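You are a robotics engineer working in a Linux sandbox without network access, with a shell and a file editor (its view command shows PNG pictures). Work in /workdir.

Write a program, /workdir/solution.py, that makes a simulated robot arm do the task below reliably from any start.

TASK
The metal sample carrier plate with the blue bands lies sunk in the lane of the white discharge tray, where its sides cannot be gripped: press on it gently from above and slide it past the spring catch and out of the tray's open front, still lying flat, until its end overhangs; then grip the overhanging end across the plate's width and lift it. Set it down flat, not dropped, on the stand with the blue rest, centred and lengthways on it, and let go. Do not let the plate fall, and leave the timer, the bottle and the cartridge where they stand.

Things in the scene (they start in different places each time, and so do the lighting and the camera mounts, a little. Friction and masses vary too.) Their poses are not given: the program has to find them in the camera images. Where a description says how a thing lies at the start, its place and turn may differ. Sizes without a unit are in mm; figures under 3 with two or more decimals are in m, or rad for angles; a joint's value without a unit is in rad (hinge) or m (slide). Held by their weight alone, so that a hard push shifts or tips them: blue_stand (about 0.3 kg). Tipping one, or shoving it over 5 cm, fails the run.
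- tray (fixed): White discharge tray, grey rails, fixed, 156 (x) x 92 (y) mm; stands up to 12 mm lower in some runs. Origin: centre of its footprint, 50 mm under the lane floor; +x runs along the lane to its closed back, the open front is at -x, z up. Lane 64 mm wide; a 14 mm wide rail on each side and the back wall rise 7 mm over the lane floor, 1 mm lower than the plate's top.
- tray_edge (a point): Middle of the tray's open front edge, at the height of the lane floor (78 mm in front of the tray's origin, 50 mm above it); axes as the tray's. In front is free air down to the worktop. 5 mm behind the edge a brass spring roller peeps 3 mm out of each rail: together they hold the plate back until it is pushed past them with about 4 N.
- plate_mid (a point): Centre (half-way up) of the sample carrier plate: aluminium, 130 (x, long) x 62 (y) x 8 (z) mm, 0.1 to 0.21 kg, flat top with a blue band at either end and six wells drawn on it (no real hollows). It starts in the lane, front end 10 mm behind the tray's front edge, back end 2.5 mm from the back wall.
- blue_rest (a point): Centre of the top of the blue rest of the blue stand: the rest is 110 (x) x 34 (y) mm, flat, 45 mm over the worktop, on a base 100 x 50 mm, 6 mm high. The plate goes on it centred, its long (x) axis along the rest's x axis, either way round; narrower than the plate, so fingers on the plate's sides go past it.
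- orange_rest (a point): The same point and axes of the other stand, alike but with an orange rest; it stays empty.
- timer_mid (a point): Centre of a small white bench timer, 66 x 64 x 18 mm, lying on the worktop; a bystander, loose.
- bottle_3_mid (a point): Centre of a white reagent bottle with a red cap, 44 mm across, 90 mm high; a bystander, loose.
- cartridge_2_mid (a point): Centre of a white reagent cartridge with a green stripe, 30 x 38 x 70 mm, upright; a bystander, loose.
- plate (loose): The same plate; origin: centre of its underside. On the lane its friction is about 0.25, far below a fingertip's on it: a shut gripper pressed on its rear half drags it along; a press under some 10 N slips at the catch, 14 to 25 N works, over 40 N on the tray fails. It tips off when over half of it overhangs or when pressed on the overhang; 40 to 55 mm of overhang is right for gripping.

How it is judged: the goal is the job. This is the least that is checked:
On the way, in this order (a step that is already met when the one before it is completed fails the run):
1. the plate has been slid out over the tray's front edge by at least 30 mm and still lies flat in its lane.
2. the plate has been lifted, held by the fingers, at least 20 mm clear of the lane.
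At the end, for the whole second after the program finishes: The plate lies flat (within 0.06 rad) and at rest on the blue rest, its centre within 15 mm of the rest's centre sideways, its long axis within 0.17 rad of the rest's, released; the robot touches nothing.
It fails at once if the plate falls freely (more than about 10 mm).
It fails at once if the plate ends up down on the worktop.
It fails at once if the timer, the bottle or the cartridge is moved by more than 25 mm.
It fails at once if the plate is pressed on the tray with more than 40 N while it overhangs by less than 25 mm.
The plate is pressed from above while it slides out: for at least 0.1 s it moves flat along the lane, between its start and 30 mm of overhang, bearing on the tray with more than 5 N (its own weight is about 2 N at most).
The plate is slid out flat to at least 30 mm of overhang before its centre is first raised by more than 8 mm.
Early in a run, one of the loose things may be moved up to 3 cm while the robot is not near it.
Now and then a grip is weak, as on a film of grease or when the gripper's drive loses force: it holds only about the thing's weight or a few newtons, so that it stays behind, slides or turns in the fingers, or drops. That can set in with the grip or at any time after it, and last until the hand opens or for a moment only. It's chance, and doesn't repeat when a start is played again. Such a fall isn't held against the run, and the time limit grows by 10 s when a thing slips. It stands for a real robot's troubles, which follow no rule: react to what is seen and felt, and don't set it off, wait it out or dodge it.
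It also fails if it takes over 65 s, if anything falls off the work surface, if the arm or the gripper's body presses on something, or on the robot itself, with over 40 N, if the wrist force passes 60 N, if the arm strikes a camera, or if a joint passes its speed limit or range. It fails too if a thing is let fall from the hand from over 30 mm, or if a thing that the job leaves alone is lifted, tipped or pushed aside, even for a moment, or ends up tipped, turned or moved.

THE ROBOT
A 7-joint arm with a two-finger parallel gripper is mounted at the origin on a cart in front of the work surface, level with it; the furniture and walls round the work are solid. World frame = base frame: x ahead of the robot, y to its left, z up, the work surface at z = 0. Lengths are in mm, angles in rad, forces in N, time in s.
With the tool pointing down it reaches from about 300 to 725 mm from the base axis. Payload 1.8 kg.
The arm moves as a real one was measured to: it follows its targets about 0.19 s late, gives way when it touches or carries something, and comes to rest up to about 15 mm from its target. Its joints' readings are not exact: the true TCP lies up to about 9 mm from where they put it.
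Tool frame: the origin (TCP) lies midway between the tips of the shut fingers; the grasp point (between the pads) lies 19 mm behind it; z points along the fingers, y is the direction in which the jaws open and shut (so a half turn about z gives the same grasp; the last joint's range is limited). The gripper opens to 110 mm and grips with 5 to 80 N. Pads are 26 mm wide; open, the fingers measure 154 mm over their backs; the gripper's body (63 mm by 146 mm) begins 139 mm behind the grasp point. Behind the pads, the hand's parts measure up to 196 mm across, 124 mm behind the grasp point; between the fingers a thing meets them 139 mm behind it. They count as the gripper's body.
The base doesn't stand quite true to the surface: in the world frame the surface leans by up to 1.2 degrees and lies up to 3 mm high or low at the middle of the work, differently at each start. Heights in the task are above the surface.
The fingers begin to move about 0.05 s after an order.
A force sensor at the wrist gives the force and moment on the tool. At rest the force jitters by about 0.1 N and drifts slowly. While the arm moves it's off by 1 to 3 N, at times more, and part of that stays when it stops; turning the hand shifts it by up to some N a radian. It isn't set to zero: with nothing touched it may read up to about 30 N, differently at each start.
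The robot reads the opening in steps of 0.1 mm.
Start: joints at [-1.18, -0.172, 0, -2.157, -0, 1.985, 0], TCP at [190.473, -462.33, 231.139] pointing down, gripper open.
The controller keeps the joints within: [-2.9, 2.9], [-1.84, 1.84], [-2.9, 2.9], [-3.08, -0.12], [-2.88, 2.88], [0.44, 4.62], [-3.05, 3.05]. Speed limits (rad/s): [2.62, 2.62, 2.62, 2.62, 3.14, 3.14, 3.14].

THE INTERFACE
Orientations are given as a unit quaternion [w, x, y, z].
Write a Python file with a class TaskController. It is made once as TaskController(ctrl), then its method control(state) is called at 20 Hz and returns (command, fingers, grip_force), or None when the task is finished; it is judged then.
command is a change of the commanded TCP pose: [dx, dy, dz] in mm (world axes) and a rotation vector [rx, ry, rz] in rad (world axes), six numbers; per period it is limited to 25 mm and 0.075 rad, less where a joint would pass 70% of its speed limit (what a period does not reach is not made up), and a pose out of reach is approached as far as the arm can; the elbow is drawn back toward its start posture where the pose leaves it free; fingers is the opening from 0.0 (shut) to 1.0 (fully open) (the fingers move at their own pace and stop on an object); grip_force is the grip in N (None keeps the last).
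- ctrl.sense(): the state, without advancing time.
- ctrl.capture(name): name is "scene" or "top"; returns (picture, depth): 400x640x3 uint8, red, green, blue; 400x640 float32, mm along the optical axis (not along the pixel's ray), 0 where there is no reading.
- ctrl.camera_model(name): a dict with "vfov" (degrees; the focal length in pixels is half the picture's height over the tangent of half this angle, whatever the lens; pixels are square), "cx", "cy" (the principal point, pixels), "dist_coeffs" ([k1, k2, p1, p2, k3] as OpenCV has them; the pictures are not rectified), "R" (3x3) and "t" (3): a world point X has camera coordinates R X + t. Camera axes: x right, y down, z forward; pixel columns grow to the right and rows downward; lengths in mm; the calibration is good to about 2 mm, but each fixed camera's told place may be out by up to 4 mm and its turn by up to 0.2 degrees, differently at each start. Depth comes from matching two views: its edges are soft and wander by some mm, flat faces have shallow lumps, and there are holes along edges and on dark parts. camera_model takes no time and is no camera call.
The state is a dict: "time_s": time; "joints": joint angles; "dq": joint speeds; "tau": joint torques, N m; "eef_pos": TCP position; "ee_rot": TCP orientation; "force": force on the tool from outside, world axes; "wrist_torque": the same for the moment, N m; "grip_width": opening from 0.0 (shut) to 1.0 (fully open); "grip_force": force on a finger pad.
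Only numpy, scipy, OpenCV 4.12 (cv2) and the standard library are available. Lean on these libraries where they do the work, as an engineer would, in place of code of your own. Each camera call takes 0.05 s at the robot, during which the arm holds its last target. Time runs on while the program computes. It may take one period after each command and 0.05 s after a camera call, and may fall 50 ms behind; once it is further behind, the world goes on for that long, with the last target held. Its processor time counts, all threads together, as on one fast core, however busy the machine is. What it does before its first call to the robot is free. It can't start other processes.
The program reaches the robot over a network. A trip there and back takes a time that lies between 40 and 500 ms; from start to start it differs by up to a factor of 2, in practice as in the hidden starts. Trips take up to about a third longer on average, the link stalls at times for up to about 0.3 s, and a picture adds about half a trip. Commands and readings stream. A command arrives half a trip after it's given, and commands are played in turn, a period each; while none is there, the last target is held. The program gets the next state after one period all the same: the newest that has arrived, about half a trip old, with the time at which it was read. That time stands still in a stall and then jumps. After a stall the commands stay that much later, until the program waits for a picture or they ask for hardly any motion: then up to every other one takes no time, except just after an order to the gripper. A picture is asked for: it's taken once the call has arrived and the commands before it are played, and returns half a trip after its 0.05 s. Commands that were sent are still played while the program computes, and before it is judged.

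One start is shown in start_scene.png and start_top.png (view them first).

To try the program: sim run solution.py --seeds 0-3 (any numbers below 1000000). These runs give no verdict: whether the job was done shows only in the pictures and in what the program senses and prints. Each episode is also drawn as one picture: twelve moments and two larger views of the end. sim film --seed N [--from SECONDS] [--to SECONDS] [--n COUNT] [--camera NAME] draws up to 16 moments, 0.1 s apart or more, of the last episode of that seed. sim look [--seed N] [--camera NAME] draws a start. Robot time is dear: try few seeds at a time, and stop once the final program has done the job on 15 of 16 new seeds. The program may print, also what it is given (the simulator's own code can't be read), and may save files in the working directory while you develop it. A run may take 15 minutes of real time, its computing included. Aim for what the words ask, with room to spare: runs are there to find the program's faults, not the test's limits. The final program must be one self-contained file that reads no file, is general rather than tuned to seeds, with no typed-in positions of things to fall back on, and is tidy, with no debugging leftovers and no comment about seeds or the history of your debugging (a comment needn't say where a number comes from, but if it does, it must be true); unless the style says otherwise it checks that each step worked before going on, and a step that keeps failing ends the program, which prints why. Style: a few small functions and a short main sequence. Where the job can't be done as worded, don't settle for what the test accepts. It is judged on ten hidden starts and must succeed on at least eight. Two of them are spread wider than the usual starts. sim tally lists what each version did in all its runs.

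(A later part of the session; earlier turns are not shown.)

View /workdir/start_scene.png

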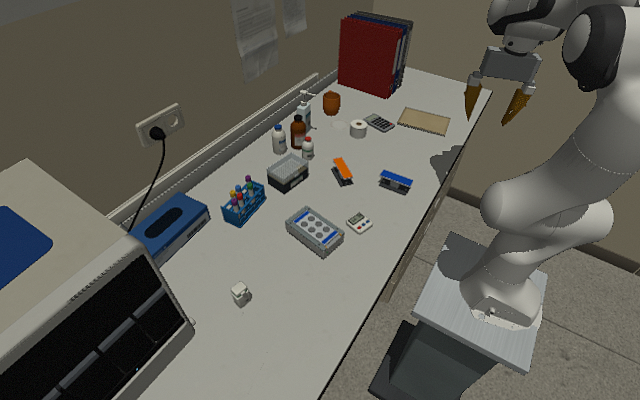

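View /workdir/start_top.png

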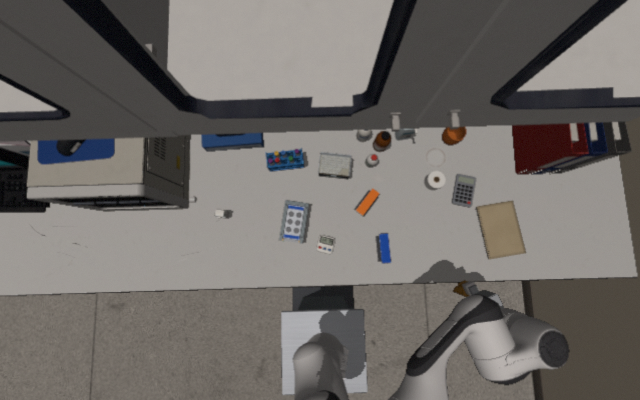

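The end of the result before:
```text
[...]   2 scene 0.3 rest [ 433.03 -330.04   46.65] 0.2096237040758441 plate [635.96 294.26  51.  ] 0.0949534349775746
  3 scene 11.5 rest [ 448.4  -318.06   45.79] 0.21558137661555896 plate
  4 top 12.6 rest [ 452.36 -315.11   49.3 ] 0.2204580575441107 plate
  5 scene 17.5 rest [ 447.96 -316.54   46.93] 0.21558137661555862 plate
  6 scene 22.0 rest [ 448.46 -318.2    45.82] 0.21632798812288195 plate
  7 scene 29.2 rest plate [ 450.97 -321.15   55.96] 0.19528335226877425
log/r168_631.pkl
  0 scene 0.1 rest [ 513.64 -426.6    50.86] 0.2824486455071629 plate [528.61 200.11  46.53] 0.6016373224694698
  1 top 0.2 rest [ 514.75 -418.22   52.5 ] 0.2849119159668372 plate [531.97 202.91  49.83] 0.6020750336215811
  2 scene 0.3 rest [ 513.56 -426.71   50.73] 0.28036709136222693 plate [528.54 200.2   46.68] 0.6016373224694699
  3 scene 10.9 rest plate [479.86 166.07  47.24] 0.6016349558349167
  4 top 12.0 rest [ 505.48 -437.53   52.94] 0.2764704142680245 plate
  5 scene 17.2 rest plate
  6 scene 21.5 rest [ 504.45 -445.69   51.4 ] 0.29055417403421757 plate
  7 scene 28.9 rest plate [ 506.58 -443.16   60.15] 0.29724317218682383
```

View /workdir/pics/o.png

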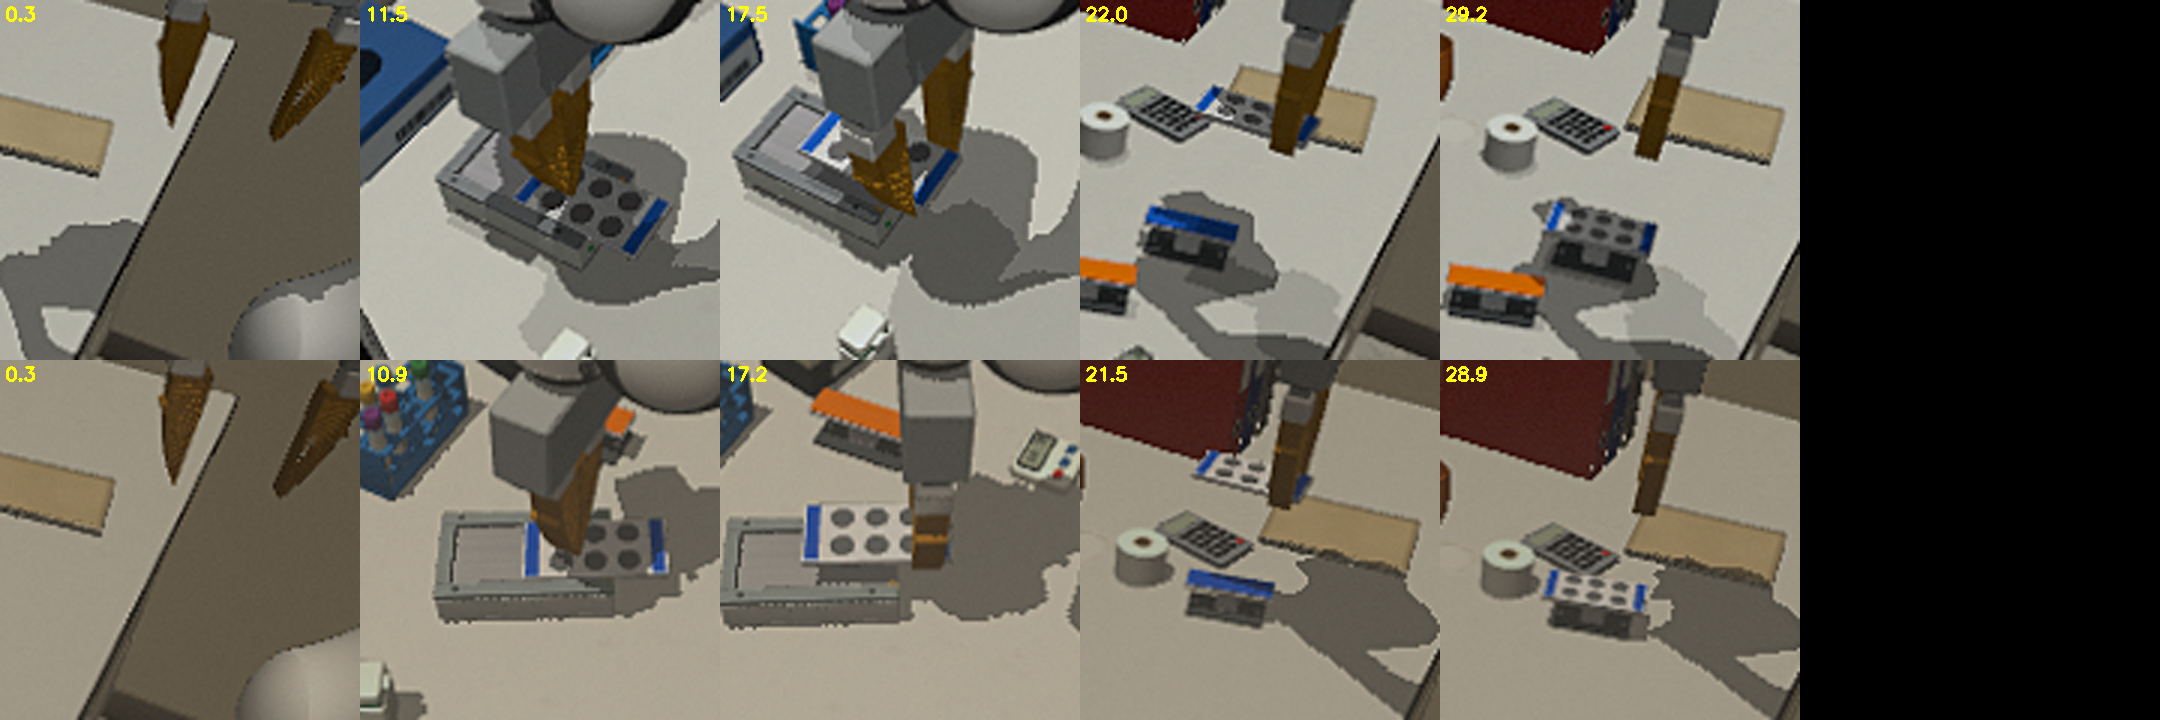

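```bash
cd /workdir && cat solution.py
```

```bash
cd /workdir && sim run solution.py --seeds 600-607 2>&1 | tail -80
```

```text
"""Slide the carrier plate out of its tray, grip its end and lay it on the blue rest.

Lengths are in mm, angles in rad, forces in N. Places are given as the scene camera sees them;
Robot.offset ties them to the joint readings. Steps are generators that yield a command each period.
"""
from collections import deque, namedtuple
from functools import partial
from itertools import chain, combinations, product

import cv2
import numpy as np
from numpy.linalg import norm
from scipy.optimize import least_squares
from scipy.spatial.transform import Rotation

DT = 0.05
UP = np.array([0.0, 0.0, 1.0])
FULL_OPENING, PAD_HALF_WIDTH = 110, 13

PLATE_HALF_LENGTH, PLATE_WIDTH, PLATE_THICKNESS = 65, 62, 8
BAND_SIZE, BAND_FROM_CENTRE = (60, 12), 56
REST_SIZE = (110, 34)
START_OVERHANG, LEAST_OVERHANG, AIMED_OVERHANG = -10, 40, 52

PRESS_FORCE, PRESS_BEHIND_CENTRE = 19, 33
LOOSE_GRIP, FIRM_GRIP, FULL_GRIP = 12, 50, 80
APPROACH_OPENING, RELEASE_OPENING = 86, 78
GRIP_DEPTH = 20         # of the fingertips under the plate's top
GRIP_FROM_TRAY = 24     # from the tray's edge to the middle of the pads
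HOVER = 145 * UP        # even a plate that hangs from the fingers clears the bottle
STEEP_DROOP = 0.45      # a plate hanging lower than this is stood on the rest and swung down
TRIES = 4
LAST_CORRECTION = 42    # s; after this there is no time to take the plate up again

Place = namedtuple("Place", "centre yaw")    # middle of a top face, heading of its long axis
Hold = namedtuple("Hold", "along depth")     # the plate's centre ahead of the fingertips, its top over them


class Failed(Exception):
    """A step could not be done; the text says why."""


def heading(yaw):
    return np.array([np.cos(yaw), np.sin(yaw), 0.0])


def bearing(vector):
    return np.arctan2(vector[1], vector[0])


def turned(yaw):
    return Rotation.from_euler("z", yaw)


def outward(centre, axis):
    """A place whose long axis points away from the robot."""
    return Place(centre, bearing(axis * np.sign(axis[:2] @ centre[:2])))


def finger_thickness(above_tip):
    return 4 + 0.39 * above_tip


def relative(place, to):
    """The offset of one place in the axes of another, and the angle between their long axes."""
    return turned(-to.yaw).apply(place.centre - to.centre), abs(np.arcsin(np.sin(place.yaw - to.yaw)))


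def overhang(plate, lane):
    """How far the plate sticks out of the tray, or None if it is not in the lane."""
    (along, across, up), angle = relative(plate, lane)
    in_lane = -80 < along < 10 and abs(across) < 10 and abs(up) < 12 and angle < 0.15
    return START_OVERHANG - along if in_lane else None


# ---------------------------------------------------------------- seeing

class Camera:
    """A fixed camera; for each pixel of its latest picture, a world point and how blue it is."""

    def __init__(self, model):
        focal = 200 / np.tan(np.radians(model["vfov"]) / 2)
        matrix = np.array([[focal, 0, model["cx"]], [0, focal, model["cy"]], [0, 0, 1]])
        pixels = np.dstack(np.meshgrid(np.arange(640.0), np.arange(400.0))).reshape(-1, 1, 2)
        rays = cv2.undistortPoints(pixels, matrix, np.asarray(model["dist_coeffs"]))
        self.rays = cv2.convertPointsToHomogeneous(rays)[:, 0] @ model["R"]
        self.origin = -np.asarray(model["t"]) @ model["R"]
        self.points = self.blueness = None

    def load(self, picture, depth):
        self.points = self.origin + self.rays * np.where(depth > 0, depth, np.nan).reshape(-1, 1)
        red, _, blue = picture.reshape(-1, 3).T.astype(np.float32)
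        blueness = (blue - red) / (blue + red + 10)
        self.blueness = blueness - np.median(blueness[np.abs(self.points[:, 2]) < 15])

    def at_height(self, rays, height):
        return self.origin + rays * (height - self.origin[2]) / rays[:, 2:]

    def on_plane(self, origin, axes):
        """For each pixel, x and y where its ray meets a frame's xy plane, and z of the point seen."""
        axes = axes.as_matrix()
        eye, rays = (self.origin - origin) @ axes, self.rays @ axes
        x, y = (eye[:2] - rays[:, :2] * eye[2] / rays[:, 2:]).T
        return x, y, (self.points - origin) @ axes[:, 2]


def blue_patches(view, size, low, high, slack=7):
    """The level blue rectangles of a given size between two heights."""
    heights = view.points[:, 2]
    mask = (view.blueness > 0.2) & ~(heights < low - 40) & ~(heights > high + 40)
    _, labels, stats, _ = cv2.connectedComponentsWithStats(mask.reshape(400, 640).astype(np.uint8))
    for label in np.flatnonzero((stats[:, 4] > 10) & (stats[:, 4] < 1500)):
        pixels = np.flatnonzero(labels == label)
        known = heights[pixels][np.isfinite(heights[pixels])]
        if len(known) and low < np.median(known) < high:
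            points = view.at_height(view.rays[pixels], np.median(known))
            spread, axes = np.linalg.eigh(np.cov(points[:, :2].T))
            if np.all(np.abs(np.sqrt(12 * np.abs(spread[::-1])) - size) < slack):
                yield outward(points.mean(axis=0), axes[:, 1])


def find_rest(view):
    return next(blue_patches(view, REST_SIZE, 20, 70), None)


def find_plate(view, rest=None):
    """The plate, known by its two bands. Its height is that of its middle, or is set by the rest under it."""
    for one, other in combinations(blue_patches(view, BAND_SIZE, -20, 85, slack=12), 2):
        middle = view.points[norm(view.points - (one.centre + other.centre) / 2, axis=1) < 28]
        if len(middle) > 20:
            centre = np.median(middle, axis=0)
            on_rest = rest and np.all(np.abs(centre - rest.centre - PLATE_THICKNESS * UP) < [55, 55, 7])
            height = rest.centre[2] + PLATE_THICKNESS if on_rest else centre[2]
            ends = view.at_height(np.array([one.centre, other.centre]) - view.origin, height)
            if abs(norm(ends[1] - ends[0]) - 2 * BAND_FROM_CENTRE) < 15:
                return outward(ends.mean(axis=0), ends[1] - ends[0])
    return None


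def find_lane(view):
    """The plate at its start, heading from the open front (which has the brass rollers) to the back."""
    plate = find_plate(view)
    if plate is None:
        raise Failed("the plate is not to be seen in the tray")
    x, y, _ = view.on_plane(plate.centre, turned(plate.yaw))
    front, back = (np.sort(-view.blueness[np.hypot(x - end, np.abs(y) - 32) < 11])[-6:].sum() for end in (-70, 70))
    return plate if front > back else Place(plate.centre, plate.yaw + np.pi)


def find_slid_plate(view, lane):
    """The plate in its lane from the front band alone, as the hand hides the other one."""
    inward = heading(lane.yaw)
    for band in blue_patches(view, BAND_SIZE, lane.centre[2] - 15, lane.centre[2] + 15):
        centre = view.at_height(np.array([band.centre - view.origin]), lane.centre[2])[0]
        (along, across, _), _ = relative(Place(centre, band.yaw), lane)
        if -140 < along < -45 and abs(across) < 10:
            return Place(lane.centre + (along + BAND_FROM_CENTRE) * inward, lane.yaw)
    return None


def find_fingertips(view, tcp, tool):
    """The TCP, corrected sideways by fitting a wedge to the amber points of the shut fingers."""
    local = tool.inv().apply(view.points[view.blueness < -0.2] - tcp)
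    x, y, z = local[np.all(np.abs(local - [0, 0, -50]) < [35, 55, 30], axis=1)].T
    if len(x) < 40:
        print("the fingers are not to be seen: going by the joint readings")
        return tcp

    def off_wedge(shift):
        return np.maximum(np.abs(x - shift[0]) - PAD_HALF_WIDTH, np.abs(y - shift[1]) - finger_thickness(-z))

    fits = [least_squares(off_wedge, [guess, 0], loss="cauchy", f_scale=2) for guess in (-8, 0, 8)]
    return tcp + tool.apply([*min(fits, key=lambda fit: fit.cost).x, 0])


def sags(view, tcp, yaw, hold):
    """Whether the camera sees through the place where the far half of a level plate would be."""
    x, y, z = view.on_plane(tcp + hold.depth * UP, turned(yaw))
    z = z[(x > max(hold.along, 20)) & (x < hold.along + 55) & (np.abs(y) < 28)]
    return np.sum(z < -10) > max(np.sum(np.abs(z) < 10), 10)


def find_droop(view, tcp, yaw, hold):
    """The angle by which the plate hangs from the fingers, seen side-on in free air; None if unseen."""
    length = hold.along + PLATE_HALF_LENGTH
    x, y, z = turned(-yaw).apply(view.points - tcp - hold.depth * UP).T
    angle, radius = np.arctan2(-z, x), np.hypot(z, x)
    angle = angle[(np.abs(y) < 36) & (radius > 0.5 * length) & (radius < length) & (angle > -0.4) & (angle < 2.6)]
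    if len(angle) < 15:
        return None
    return np.median(angle) if abs(np.median(angle)) * length > 6 else 0.0


def find_sideways_error(view, tcp, yaw, hold, droop):
    """The hand's sideways error by the held plate's far band; a noisy measure, so taken in part."""
    x, y, z = view.on_plane(tcp + hold.depth * UP, Rotation.from_euler("yz", [droop, yaw]))
    band = (view.blueness > 0.2) & (np.abs(x - hold.along - BAND_FROM_CENTRE) < 20) & (np.abs(y) < 45) & ~(z < -60)
    error = 0.6 * np.clip(y[band].mean(), -8, 8) if droop < STEEP_DROOP and band.sum() > 15 else 0
    return error * heading(yaw + np.pi / 2)


def free_spot(clutter, rest, grip_along):
    """The place nearest the rest's centre where neither plate nor fingers meet a neighbour.

    A plate held by its end may go far along the rest, to be centred with a second grip on its middle.
    """
    local = turned(-rest.yaw).apply(clutter - rest.centre)
    x, y, z = local[np.all(np.abs(local) < [120, 100, 70], axis=1)].T
    above_tip = z - PLATE_THICKNESS + GRIP_DEPTH

    def cost(shift):
        ahead, aside = x - shift[0], np.abs(y - shift[1])
        hit = (np.abs(ahead) < PLATE_HALF_LENGTH + 4) & (aside < PLATE_WIDTH / 2 + 5) & (z > 12)
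        beside = (np.abs(y) > 27) & (above_tip > 0) & (aside < RELEASE_OPENING / 2 + 4 + finger_thickness(above_tip))
        for along in (grip_along, 0) if shift[0] > 10 else (grip_along,):
            hit |= beside & (np.abs(ahead + along) < PAD_HALF_WIDTH + 4)
        return max(hit.sum(), 2) + np.hypot(*shift) / 10

    lengthways = (0, -7, 7, 20, 30) if grip_along > 20 else (0, -7, 7)
    shifts = [s for s in product(lengthways, (0, -4, 4, -8, 8)) if s[0] > 10 or np.hypot(*s) < 9]
    return Place(rest.centre + turned(rest.yaw).apply([*min(shifts, key=cost), 0]), rest.yaw)


# ---------------------------------------------------------------- moving

class Robot:
    """The cameras and the soft, sticky arm. A slow integrator trims its sideways and angular error."""

    TRIM_RATE = np.array([1.3, 1.3, 0, 0.7, 0.7, 0.7])
    TRIM_LIMIT = np.array([18, 18, 0, 0.05, 0.05, 0.05])

    def __init__(self, ctrl):
        self.ctrl = ctrl
        self.cameras = {name: Camera(ctrl.camera_model(name)) for name in ("scene", "top")}
        self.state, self.fresh = ctrl.sense(), True
        self.offset, self.trim = np.zeros(3), np.zeros(6)
        self.sent = self.pos, self.rot = self.tcp, self.tool
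        self.trail = deque(maxlen=7)    # targets that the lagging arm has yet to answer
        self.forces, self.tare = deque(maxlen=5), 0.0
        self.opening, self.grip_force = FULL_OPENING, FIRM_GRIP
        self.watched_width, self.slipped = None, False

    def read(self, state):
        self.fresh = state["time_s"] > self.state["time_s"]    # false while the link stalls
        self.state = state
        self.forces.append(state["force"][2])
        if self.watched_width and abs(self.width - self.watched_width) > 1:
            self.watched_width, self.slipped, self.grip_force = None, True, FULL_GRIP

    def look(self, name="scene"):
        picture, depth = self.ctrl.capture(name)
        self.read(self.ctrl.sense())
        self.cameras[name].load(picture, depth)
        return self.cameras[name]

    @property
    def tcp(self):
        return self.state["eef_pos"] + self.offset

    @property
    def tool(self):
        return Rotation.from_quat(np.roll(self.state["ee_rot"], -1))

    @property
    def yaw(self):
        return bearing(self.tool.apply([1, 0, 0]))

    @property
    def width(self):
        return self.state["grip_width"] * FULL_OPENING

    @property
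    def holding(self):
        return PLATE_WIDTH / 2 < self.width < PLATE_WIDTH + 4 and self.state["grip_force"] > 0.2

    @property
    def push(self):
        """The force with which the hand bears down."""
        return self.state["force"][2] - self.tare

    def zero_force(self):
        self.tare = np.mean(self.forces)

    def watch_grip(self, on=True):
        """While on, a change of the opening counts as a slip and makes the fingers squeeze harder."""
        self.watched_width, self.slipped = self.width if on else None, False

    def calibrate(self, seen_tcp):
        shift = seen_tcp - self.tcp
        self.offset, self.pos = self.offset + shift, self.pos + shift
        self.trail.clear()

    def step(self, pos, rot=None, trim=True):
        """Set the target for one period. Trimming is to be left off in contact."""
        self.pos, self.rot = pos, self.rot if rot is None else rot
        self.trail.append((self.pos, self.rot))
        due_pos, due_rot = self.trail[0]
        slow = norm((pos - due_pos)[:2]) < 12 and (self.rot * due_rot.inv()).magnitude() < 0.03
        if trim and slow and self.fresh:
            miss = np.r_[due_pos - self.tcp, (due_rot * self.tool.inv()).as_rotvec()]
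            self.trim = np.clip(self.trim + self.TRIM_RATE * DT * miss, -self.TRIM_LIMIT, self.TRIM_LIMIT)
        goal = pos - self.offset + self.trim[:3], Rotation.from_rotvec(self.trim[3:]) * self.rot
        change = np.r_[goal[0] - self.sent[0], (goal[1] * self.sent[1].inv()).as_rotvec()]
        self.sent = goal
        yield change, self.opening / FULL_OPENING, self.grip_force

    def wait(self, seconds, trim=False):
        for _ in range(round(seconds / DT)):
            yield from self.step(self.pos, trim=trim)

    def move(self, pos, yaw=None, speed=250, trim=False):
        """A smooth, straight move at a mean speed, with the hand pointing down."""
        start_pos, start_rot = self.pos, self.rot
        end_rot = start_rot if yaw is None else Rotation.from_euler("xz", [np.pi, yaw])
        turn = (end_rot * start_rot.inv()).as_rotvec()
        seconds = 0.35 + max(norm(pos - start_pos) / speed, norm(turn) / 0.8)
        for phase in np.linspace(0, np.pi, round(seconds / DT) + 1)[1:]:
            share = (1 - np.cos(phase)) / 2
            rot = Rotation.from_rotvec(share * turn) * start_rot
            yield from self.step(start_pos + share * (pos - start_pos), rot, trim)

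    def lower(self, height, force, speed):
        """Go straight down to a height, or until something pushes back with a force."""
        while self.tcp[2] > height + 1 and self.pos[2] > height - 25 and self.push < force:
            rate = np.clip(2 * (self.tcp[2] - height), 8, speed) * self.fresh
            yield from self.step(self.pos - rate * DT * UP, trim=self.push < 1.5)

    def rise(self, height):
        """Go straight up; the target leans inward because joint friction makes the hand swing out."""
        inward = -heading(bearing(self.pos))
        yield from self.move(np.r_[self.pos[:2], self.tcp[2] + height] + 7 * inward, speed=80)

    def climb(self, place):
        """Go up to the travelling height over a place."""
        yield from self.move(np.r_[self.pos[:2], (place.centre + HOVER)[2]], speed=200)

    def fingers(self, opening, force=FIRM_GRIP):
        self.watch_grip(False)
        self.opening, self.grip_force = opening, force
        yield from self.wait(0.55)


# ---------------------------------------------------------------- the job

def search(robot, find, name, near):
    """Look for a thing with both cameras; as the arm may hide it, swing away from a place and look again."""
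    for swing in (0, 0.75, -0.35):
        if swing:
            yield from robot.climb(near)
            yield from robot.move(450 * heading(np.clip(bearing(near.centre) + swing, -0.75, 0.75)) + robot.pos * UP)
            yield from robot.wait(0.3)
        if found := find(robot.look()) or find(robot.look("top")):
            return found
    raise Failed(f"the {name} is not to be seen")


def press_and_drag(robot, way, distance):
    """Press down on the plate, drag it a distance, then take the sideways strain off the arm."""
    def bear_down():
        return UP * np.clip(1.6 * (robot.push - PRESS_FORCE), -28, 28) * DT * robot.fresh

    robot.zero_force()
    above = robot.pos[2]
    while robot.push < PRESS_FORCE - 4:
        if robot.tcp[2] < above - 42 or robot.pos[2] < above - 90:
            raise Failed("the fingers found no plate to press on")
        yield from robot.step(robot.pos + bear_down(), trim=robot.push < 1.5)
    start = robot.tcp
    while (left := distance - (robot.tcp - start) @ way) > 2 and (robot.pos - robot.tcp) @ way < 90:
        speed = np.clip(1.5 * left, 6, 40) if (robot.pos - robot.tcp) @ way > 22 else 40
        yield from robot.step(robot.pos + bear_down() + way * speed * DT * robot.fresh, trim=False)
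    strain = robot.pos - robot.tcp
    yield from robot.move(robot.pos - (strain @ way - 7) * way - 0.6 * strain[2] * UP, speed=120)
    yield from robot.wait(0.3)


def slide_out(robot, plate, lane):
    """Drag the plate until it overhangs enough. Returns where it then lies."""
    inward = heading(lane.yaw)
    sight = bearing(lane.centre - robot.cameras["scene"].origin)
    yaw = np.clip(lane.yaw, sight + 0.5, sight + 1.0)    # shows the camera the fingers' flat face
    robot.opening = 0
    yield from robot.move(plate.centre + PRESS_BEHIND_CENTRE * inward + 0.7 * HOVER, yaw, speed=300)
    for _ in range(TRIES):
        yield from robot.move(plate.centre + PRESS_BEHIND_CENTRE * inward + 20 * UP, speed=150, trim=True)
        yield from robot.wait(0.4, trim=True)
        yield from press_and_drag(robot, -inward, AIMED_OVERHANG - overhang(plate, lane))
        view = robot.look()
        robot.calibrate(find_fingertips(view, np.r_[robot.tcp[:2], lane.centre[2]], robot.tool))
        plate = find_slid_plate(view, lane)
        yield from robot.rise(35)
        if plate is None:
            plate = yield from search(robot, find_plate, "plate", lane)
        if overhang(plate, lane) is None:
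            raise Failed("the plate left the lane while it slid")
        print(f"slid out to {overhang(plate, lane):.0f} mm of overhang")
        if overhang(plate, lane) > LEAST_OVERHANG:
            return plate
    raise Failed("the plate does not slide out far enough")


def set_down(robot, hold, flat, beyond, speed):
    """Lower the plate until it touches, loosen the grip so that it turns flat, and let go.

    `flat` is the height of the fingertips with the plate down; they may go `beyond` it to feel the touch.
    """
    robot.watch_grip(False)
    yield from robot.lower(flat - beyond, force=3, speed=speed)
    yield from robot.fingers(0, LOOSE_GRIP)
    yield from robot.lower(flat - beyond, force=5.5, speed=speed)
    if robot.tcp[2] > flat + hold.depth + 5:
        yield from robot.fingers(0)
        raise Failed("something is in the way of setting the plate down")
    yield from robot.fingers(RELEASE_OPENING, LOOSE_GRIP)


def pick_up(robot, plate, lane):
    """Grip the plate (by its end if it is in the lane) and test the grip with a short lift.

    Returns the hold, or None after leaving the plate where it was.
    """
    out = overhang(plate, lane)
    along, yaw = (0, plate.yaw) if out is None else (PLATE_HALF_LENGTH - out + GRIP_FROM_TRAY, lane.yaw)
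    spot = plate.centre - along * heading(yaw)
    robot.opening, robot.grip_force = APPROACH_OPENING, FIRM_GRIP
    yield from robot.move(np.r_[spot[:2], robot.pos[2]], yaw, speed=200)
    yield from robot.move(spot + 10 * UP, speed=150, trim=True)
    yield from robot.wait(0.4, trim=True)
    robot.zero_force()
    yield from robot.lower(spot[2] - GRIP_DEPTH, force=3, speed=25)
    if spot[2] - robot.tcp[2] < 3:
        print("the fingers are blocked beside the plate")
        return None
    yield from robot.fingers(0)
    grip = robot.tcp
    hold = Hold((plate.centre - grip) @ heading(yaw), max(spot[2] - grip[2], PLATE_THICKNESS))
    if robot.holding:
        robot.watch_grip()
        yield from robot.rise(40)
        yield from robot.wait(0.2)
        view = robot.look()
        if robot.holding and not sags(view, robot.tcp, robot.yaw, hold):
            return hold
    print("the plate did not come up with the fingers")
    if robot.holding:
        yield from robot.move(np.r_[grip[:2], robot.tcp[2]] + 3 * heading(yaw))
        yield from set_down(robot, hold, grip[2] + 3, beyond=0, speed=25)
    else:
        yield from robot.fingers(APPROACH_OPENING)
    return None


def swing_down(robot, yaw, length, droop):
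    """With the low end of a hanging plate standing on the rest, swing the gripped end down about it."""
    origin = robot.pos
    for angle in np.arange(droop, 0.25, -0.02):
        if robot.push > 5:
            robot.grip_force = LOOSE_GRIP
        way = (np.cos(droop) - np.cos(angle)) * heading(yaw) + (np.sin(angle) - np.sin(droop)) * UP
        yield from robot.step(origin + length * way, trim=False)


def lay_on_rest(robot, hold, droop, spot):
    """Lay the plate down from above a spot. Breaks off, returning False, if it slips on the way."""
    length = hold.along + PLATE_HALF_LENGTH
    flat = spot.centre[2] + PLATE_THICKNESS - hold.depth
    ahead = REST_SIZE[0] / 2 - 8 - length * np.cos(droop) if droop > STEEP_DROOP else -hold.along
    x, y, _ = spot.centre + (ahead - 3) * heading(spot.yaw)    # the hand gives outward as it touches
    touch = flat + length * abs(np.sin(droop))
    robot.watch_grip()
    for command in chain(robot.move(np.array([x, y, max(touch + 25, flat + 80)]), spot.yaw, speed=150),
                         robot.move(np.array([x, y, touch + 22]), speed=120, trim=True),
                         robot.wait(0.3, trim=True)):
        yield command
        if robot.slipped:
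            return False
    robot.zero_force()
    if droop > STEEP_DROOP:
        robot.watch_grip(False)
        yield from robot.lower(touch - 6, force=1.5, speed=15)
        yield from swing_down(robot, spot.yaw, length, droop)
    yield from set_down(robot, hold, flat, beyond=11, speed=16 + 20 * min(abs(droop), STEEP_DROOP))
    return True


def put_down(robot, hold, rest, clutter):
    """Carry the plate over the rest, see how it is held, and lay it down. Returns where the rest is."""
    side_on = bearing(rest.centre - robot.cameras["scene"].origin) + 1.35
    for _ in range(TRIES):
        yield from robot.climb(rest)
        yield from robot.move(rest.centre - 65 * heading(rest.yaw) + HOVER, side_on)
        yield from robot.wait(0.5)
        view = robot.look()
        if not robot.holding:
            print("the plate slipped out of the fingers")
            return find_rest(view) or rest
        droop = find_droop(view, robot.tcp, robot.yaw, hold)
        if droop is None:
            side_on -= 0.35
            continue
        print(f"over the rest, the plate droops by {droop:.2f} rad")
        robot.calibrate(robot.tcp + find_sideways_error(view, robot.tcp, robot.yaw, hold, droop))
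        rest = find_rest(view) or (yield from search(robot, find_rest, "blue rest", rest))
        spot = rest if droop > STEEP_DROOP else free_spot(clutter, rest, hold.along)
        if (yield from lay_on_rest(robot, hold, droop, spot)):
            return rest
    raise Failed("the plate is not seen to stay still in the fingers")


def withdraw_and_look(robot, rest):
    """Take the empty hand up and out of the way. Returns where the plate lies."""
    yield from robot.rise(40)
    yield from robot.climb(rest)
    yield from robot.wait(0.3)
    return (yield from search(robot, partial(find_plate, rest=rest), "plate's top", rest))


def is_centred(robot, plate, rest, clutter):
    """Whether the plate lies on the rest, as well centred as the neighbours allow."""
    (along, across, up), angle = relative(plate, rest)
    if np.hypot(along, across) > 55 or abs(up - PLATE_THICKNESS) > 8:
        return False
    print(f"on the rest: {along:.1f} mm along, {across:.1f} mm across, {angle:.3f} rad askew")
    off_centre = np.hypot(along, across)
    off_spot = norm((plate.centre - free_spot(clutter, rest, 0).centre)[:2])
    if angle < 0.08 and (off_centre < 9 or (off_spot < 6 and off_centre < 13)):
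        return True
    if off_centre < 13 and robot.state["time_s"] > LAST_CORRECTION:
        raise Failed("no time is left to centre the plate better")
    return False


def do_job(robot):
    lane = find_lane(robot.look())
    if from_top := find_plate(robot.look("top")):    # make the two cameras agree
        robot.cameras["top"].origin += lane.centre - from_top.centre
    rest = yield from search(robot, find_rest, "blue rest", lane)
    plate = yield from slide_out(robot, lane, lane)
    clutter = robot.look("top").points
    for _ in range(TRIES):
        if hold := (yield from pick_up(robot, plate, lane)):
            rest = yield from put_down(robot, hold, rest, clutter)
        plate = yield from withdraw_and_look(robot, rest)
        if is_centred(robot, plate, rest, clutter):
            return
        if (out := overhang(plate, lane)) is not None and out < LEAST_OVERHANG - 3:
            plate = yield from slide_out(robot, plate, lane)
    raise Failed(f"the plate is not centred on the rest after {TRIES} tries")


class TaskController:
    def __init__(self, ctrl):
        self.robot = Robot(ctrl)
        self.job = do_job(self.robot)

    def control(self, state):
        self.robot.read(state)
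        try:
            return next(self.job, None)
        except Failed as reason:
            print(f"stopped: {reason}")
            return None
```

```text
seed 600: ran (30.24 s, 0.05 s of it while the program computed)
  peaks (forces smoothed over 0.04 s; joint_speed as a share of its limit): {'wrist_N': 18.66, 'joint_speed': 0.28}
  printed:
    slid out to 50 mm of overhang
    over the rest, the plate droops by 0.00 rad
    on the rest: 3.5 mm along, -2.2 mm across, 0.018 rad askew
seed 601: ran (29.37 s, 0.05 s of it while the program computed)
  peaks (forces smoothed over 0.04 s; joint_speed as a share of its limit): {'wrist_N': 19.03, 'joint_speed': 0.25}
  printed:
    slid out to 48 mm of overhang
    over the rest, the plate droops by 0.00 rad
    on the rest: 0.2 mm along, 3.6 mm across, 0.012 rad askew
seed 602: ran (30.28 s, 0.05 s of it while the program computed)
  peaks (forces smoothed over 0.04 s; joint_speed as a share of its limit): {'wrist_N': 19.13, 'joint_speed': 0.31}
  printed:
    slid out to 50 mm of overhang
    over the rest, the plate droops by 0.00 rad
    on the rest: 1.0 mm along, 1.7 mm across, 0.004 rad askew
seed 603: ran (29.66 s, 0.15 s of it while the program computed)
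  peaks (forces smoothed over 0.04 s; joint_speed as a share of its limit): {'wrist_N': 19.12, 'joint_speed': 0.3}
  printed:
    slid out to 50 mm of overhang
    over the rest, the plate droops by 0.00 rad
    on the rest: -2.3 mm along, -0.3 mm across, 0.007 rad askew
seed 604: ran (28.86 s)
  peaks (forces smoothed over 0.04 s; joint_speed as a share of its limit): {'wrist_N': 19.61, 'joint_speed': 0.27}
  printed:
    slid out to 46 mm of overhang
    over the rest, the plate droops by 0.10 rad
    on the rest: 0.7 mm along, 1.6 mm across, 0.022 rad askew
seed 605: ran (30.03 s)
  peaks (forces smoothed over 0.04 s; joint_speed as a share of its limit): {'wrist_N': 18.32, 'joint_speed': 0.32}
  printed:
    slid out to 51 mm of overhang
    over the rest, the plate droops by 0.07 rad
    on the rest: 4.2 mm along, 0.6 mm across, 0.010 rad askew
seed 606: ran (37.35 s)
  peaks (forces smoothed over 0.04 s; joint_speed as a share of its limit): {'wrist_N': 18.62, 'joint_speed': 0.26}
  printed:
    slid out to 47 mm of overhang
    the plate did not come up with the fingers
    over the rest, the plate droops by 0.12 rad
    on the rest: 2.7 mm along, 3.3 mm across, 0.001 rad askew
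seed 607: ran (37.62 s, 0.17 s of it while the program computed)
  peaks (forces smoothed over 0.04 s; joint_speed as a share of its limit): {'wrist_N': 20.82, 'joint_speed': 0.31}
  printed:
    slid out to 38 mm of overhang
    slid out to 43 mm of overhang
    over the rest, the plate droops by 0.00 rad
    on the rest: 1.3 mm along, 3.6 mm across, 0.015 rad askew
seed 600 drawn, picture: /workdir/pics/film_56_600.png
seed 601 drawn, picture: /workdir/pics/film_56_601.png
seed 602 drawn, picture: /workdir/pics/film_56_602.png
seed 603 drawn, picture: /workdir/pics/film_56_603.png
seed 604 drawn, picture: /workdir/pics/film_56_604.png
seed 605 drawn, picture: /workdir/pics/film_56_605.png
seed 606 drawn, picture: /workdir/pics/film_56_606.png
seed 607 drawn, picture: /workdir/pics/film_56_607.png
8 run
```

```bash
cd /workdir && sim run solution.py --seeds 608-615 2>&1 | tail -80; sim tally | tail -30
```

View /workdir/pics/film_56_606.png

View /workdir/pics/film_56_607.png

```text
seed 608: ran (32.75 s)
  peaks (forces smoothed over 0.04 s; joint_speed as a share of its limit): {'wrist_N': 19.92, 'joint_speed': 0.31}
  printed:
    slid out to 49 mm of overhang
    over the rest, the plate droops by 0.00 rad
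    on the rest: -0.1 mm along, 3.1 mm across, 0.013 rad askew
seed 609: ran (28.72 s)
  peaks (forces smoothed over 0.04 s; joint_speed as a share of its limit): {'wrist_N': 19.11, 'joint_speed': 0.21}
  printed:
    slid out to 48 mm of overhang
    over the rest, the plate droops by 0.00 rad
    on the rest: 5.3 mm along, -0.1 mm across, 0.003 rad askew
seed 610: ran (29.02 s, 0.17 s of it while the program computed)
  peaks (forces smoothed over 0.04 s; joint_speed as a share of its limit): {'wrist_N': 19.15, 'joint_speed': 0.31}
  printed:
    slid out to 48 mm of overhang
    over the rest, the plate droops by 0.00 rad
    on the rest: 1.6 mm along, 2.9 mm across, 0.024 rad askew
seed 611: ran (29.36 s, 0.1 s of it while the program computed)
  peaks (forces smoothed over 0.04 s; joint_speed as a share of its limit): {'wrist_N': 19.62, 'joint_speed': 0.32}
  printed:
    slid out to 49 mm of overhang
    over the rest, the plate droops by 0.00 rad
    on the rest: 0.3 mm along, -1.1 mm across, 0.012 rad askew
seed 612: ran (29.42 s)
  peaks (forces smoothed over 0.04 s; joint_speed as a share of its limit): {'wrist_N': 19.8, 'joint_speed': 0.3}
  printed:
    slid out to 46 mm of overhang
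    over the rest, the plate droops by 0.23 rad
    on the rest: -2.2 mm along, 3.7 mm across, 0.002 rad askew
seed 613: ran (30.13 s, 0.12 s of it while the program computed)
  peaks (forces smoothed over 0.04 s; joint_speed as a share of its limit): {'wrist_N': 19.27, 'joint_speed': 0.31}
  printed:
    slid out to 53 mm of overhang
    over the rest, the plate droops by 0.00 rad
    on the rest: 2.4 mm along, -0.6 mm across, 0.010 rad askew
seed 614: ran (29.26 s, 0.05 s of it while the program computed)
  peaks (forces smoothed over 0.04 s; joint_speed as a share of its limit): {'wrist_N': 18.19, 'joint_speed': 0.28}
  printed:
    slid out to 48 mm of overhang
    over the rest, the plate droops by 0.00 rad
    on the rest: 4.6 mm along, -1.9 mm across, 0.016 rad askew
seed 615: ran (29.38 s, 0.05 s of it while the program computed)
  peaks (forces smoothed over 0.04 s; joint_speed as a share of its limit): {'wrist_N': 19.2, 'joint_speed': 0.28}
  printed:
    slid out to 54 mm of overhang
    over the rest, the plate droops by 0.00 rad
    on the rest: -0.8 mm along, 2.0 mm across, 0.003 rad askew
seed 608 drawn, picture: /workdir/pics/film_64_608.png
seed 609 drawn, picture: /workdir/pics/film_64_609.png
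seed 610 drawn, picture: /workdir/pics/film_64_610.png
seed 611 drawn, picture: /workdir/pics/film_64_611.png
seed 612 drawn, picture: /workdir/pics/film_64_612.png
seed 613 drawn, picture: /workdir/pics/film_64_613.png
seed 614 drawn, picture: /workdir/pics/film_64_614.png
seed 615 drawn, picture: /workdir/pics/film_64_615.png
8 run
versions 1-4: 23 runs
version 5, devA.py: 1 runs, on seeds 10; peak wrist force 19 N, highest fall 0 mm, largest shift of a thing to be left alone 0 mm
version 6, devB.py: 1 runs, on seeds 11; peak wrist force 19 N, highest fall 59 mm, largest shift of a thing to be left alone 0 mm
version 7, devB.py: 1 runs, on seeds 11; peak wrist force 19 N, highest fall 7 mm, largest shift of a thing to be left alone 14 mm
version 8, dev.py: 1 runs, on seeds 11; peak wrist force 19 N, highest fall 17 mm, largest shift of a thing to be left alone 11 mm
version 9, devB.py: 1 runs, on seeds 12; peak wrist force 20 N, highest fall 0 mm, largest shift of a thing to be left alone 0 mm
version 10, devC.py: 1 runs, on seeds 13; peak wrist force 19 N, highest fall 0 mm, largest shift of a thing to be left alone 0 mm
version 11, devD.py: 1 runs, on seeds 14; peak wrist force 19 N, highest fall 147 mm, largest shift of a thing to be left alone 2 mm
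version 12, dev.py: 6 runs, on seeds 11,104,114,123,132,136; peak wrist force 20 N, highest fall 0 mm, largest shift of a thing to be left alone 0 mm
version 13, dev.py: 2 runs, on seeds 11,114; peak wrist force 20 N, highest fall 0 mm, largest shift of a thing to be left alone 0 mm
version 14, solution.py: 8 runs, on seeds 500-507; peak wrist force 20 N, highest fall 0 mm, largest shift of a thing to be left alone 0 mm
version 15, dev.py: 2 runs, on seeds 500,505; peak wrist force 19 N, highest fall 0 mm, largest shift of a thing to be left alone 0 mm
version 16, solution.py as it stands: 16 runs, on seeds 600-615; peak wrist force 21 N, highest fall 0 mm, largest shift of a thing to be left alone 0 mm
```

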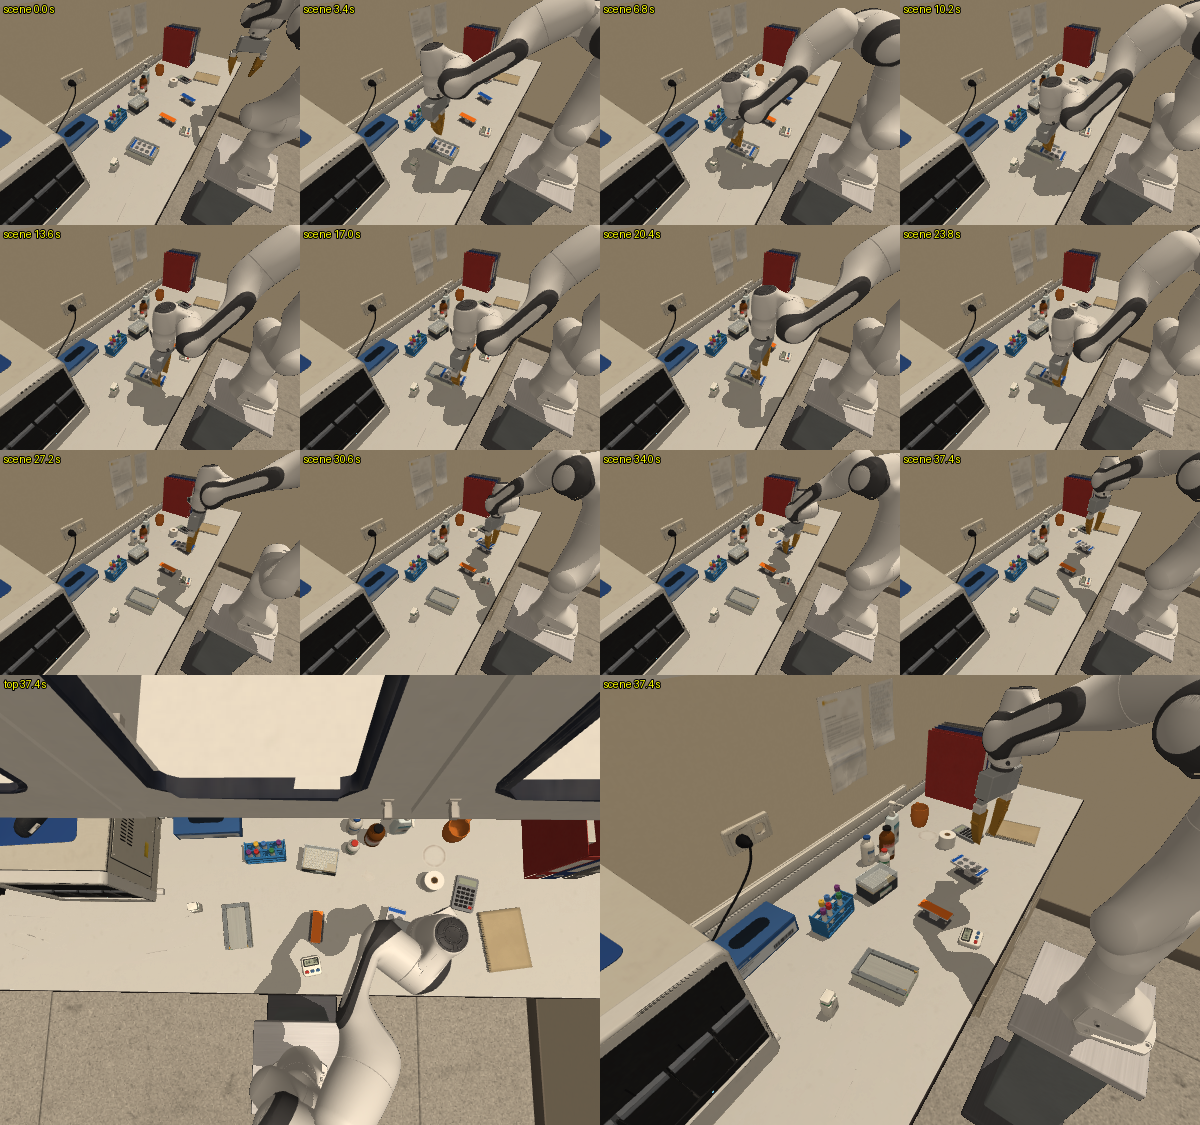

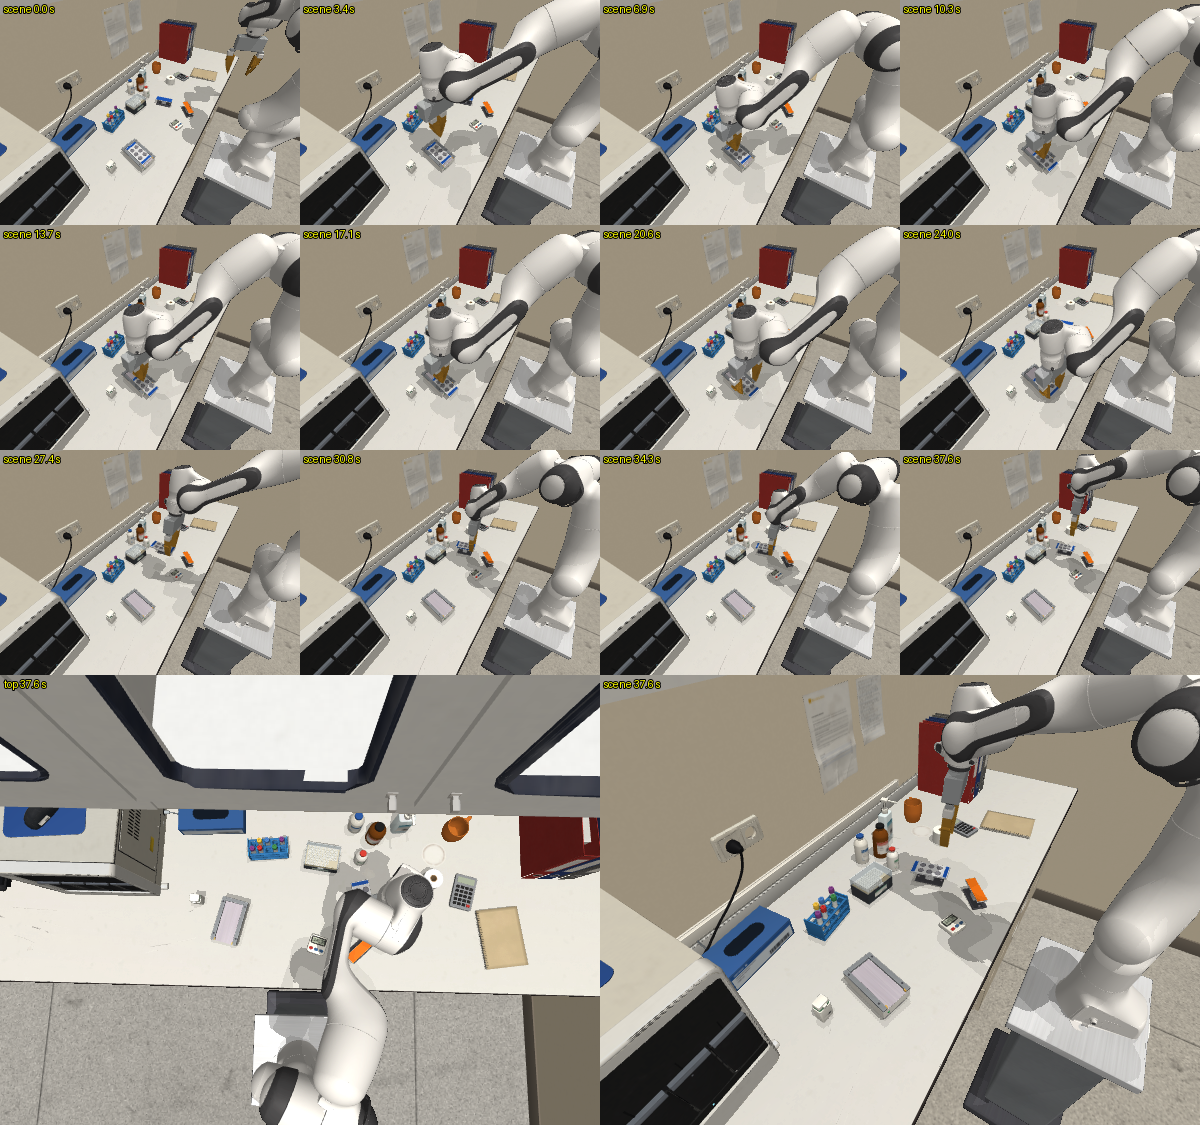

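```bash
cd /workdir && python3 -c "
import cv2,glob,numpy as np
t=[]
for s in range(600,616):
    im=cv2.imread(glob.glob(f'pics/film_*_{s}.png')[0])
    c=cv2.resize(im[800:960,840:1040],None,fx=2,fy=2,interpolation=cv2.INTER_CUBIC)
    cv2.putText(c,str(s),(5,22),0,0.8,(0,255,255),2); t.append(c)
cv2.imwrite('pics/ends.png',np.vstack([np.hstack(t[i:i+4]) for i in range(0,16,4)]))
"; sim tally | head -20
```

View /workdir/pics/ends.png

```text
versions 1-4: 23 runs
version 5, devA.py: 1 runs, on seeds 10; peak wrist force 19 N, highest fall 0 mm, largest shift of a thing to be left alone 0 mm
version 6, devB.py: 1 runs, on seeds 11; peak wrist force 19 N, highest fall 59 mm, largest shift of a thing to be left alone 0 mm
version 7, devB.py: 1 runs, on seeds 11; peak wrist force 19 N, highest fall 7 mm, largest shift of a thing to be left alone 14 mm
version 8, dev.py: 1 runs, on seeds 11; peak wrist force 19 N, highest fall 17 mm, largest shift of a thing to be left alone 11 mm
version 9, devB.py: 1 runs, on seeds 12; peak wrist force 20 N, highest fall 0 mm, largest shift of a thing to be left alone 0 mm
version 10, devC.py: 1 runs, on seeds 13; peak wrist force 19 N, highest fall 0 mm, largest shift of a thing to be left alone 0 mm
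version 11, devD.py: 1 runs, on seeds 14; peak wrist force 19 N, highest fall 147 mm, largest shift of a thing to be left alone 2 mm
version 12, dev.py: 6 runs, on seeds 11,104,114,123,132,136; peak wrist force 20 N, highest fall 0 mm, largest shift of a thing to be left alone 0 mm
version 13, dev.py: 2 runs, on seeds 11,114; peak wrist force 20 N, highest fall 0 mm, largest shift of a thing to be left alone 0 mm
version 14, solution.py: 8 runs, on seeds 500-507; peak wrist force 20 N, highest fall 0 mm, largest shift of a thing to be left alone 0 mm
version 15, dev.py: 2 runs, on seeds 500,505; peak wrist force 19 N, highest fall 0 mm, largest shift of a thing to be left alone 0 mm
version 16, solution.py as it stands: 16 runs, on seeds 600-615; peak wrist force 21 N, highest fall 0 mm, largest shift of a thing to be left alone 0 mm
```

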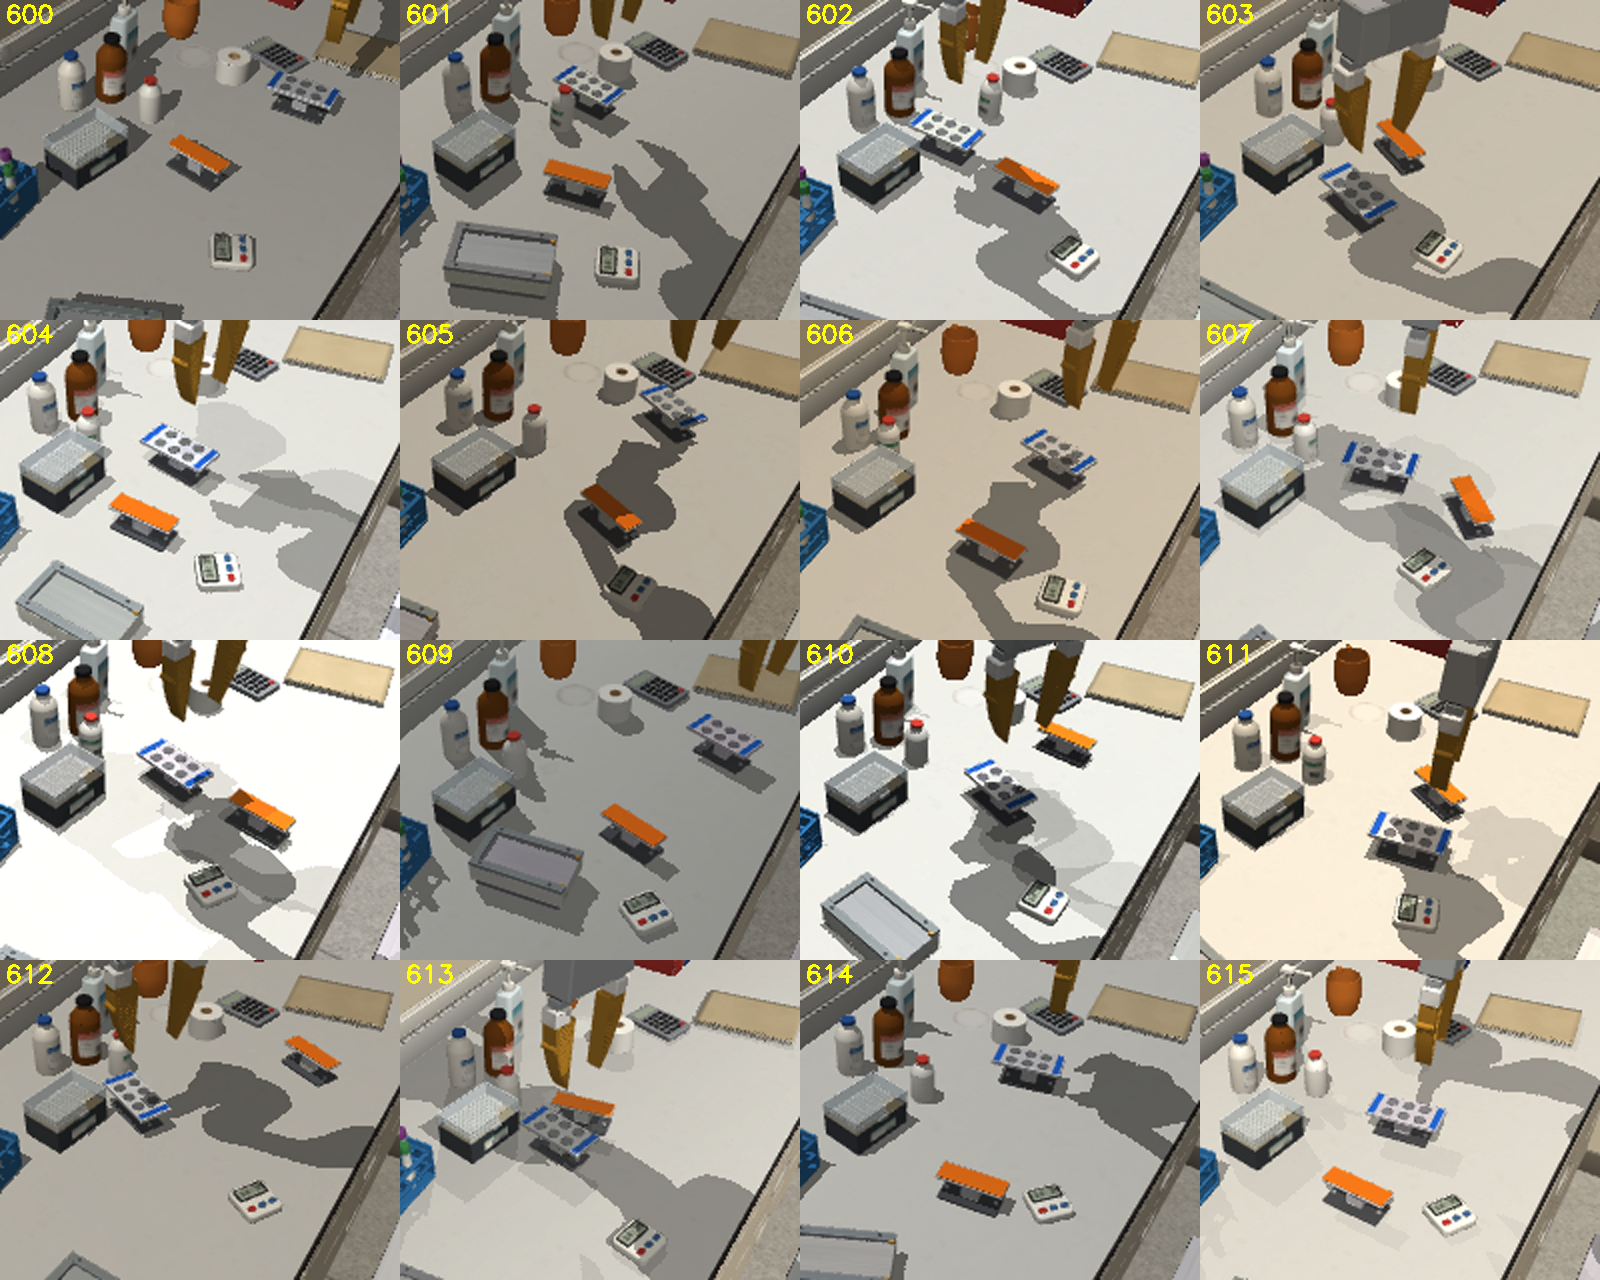

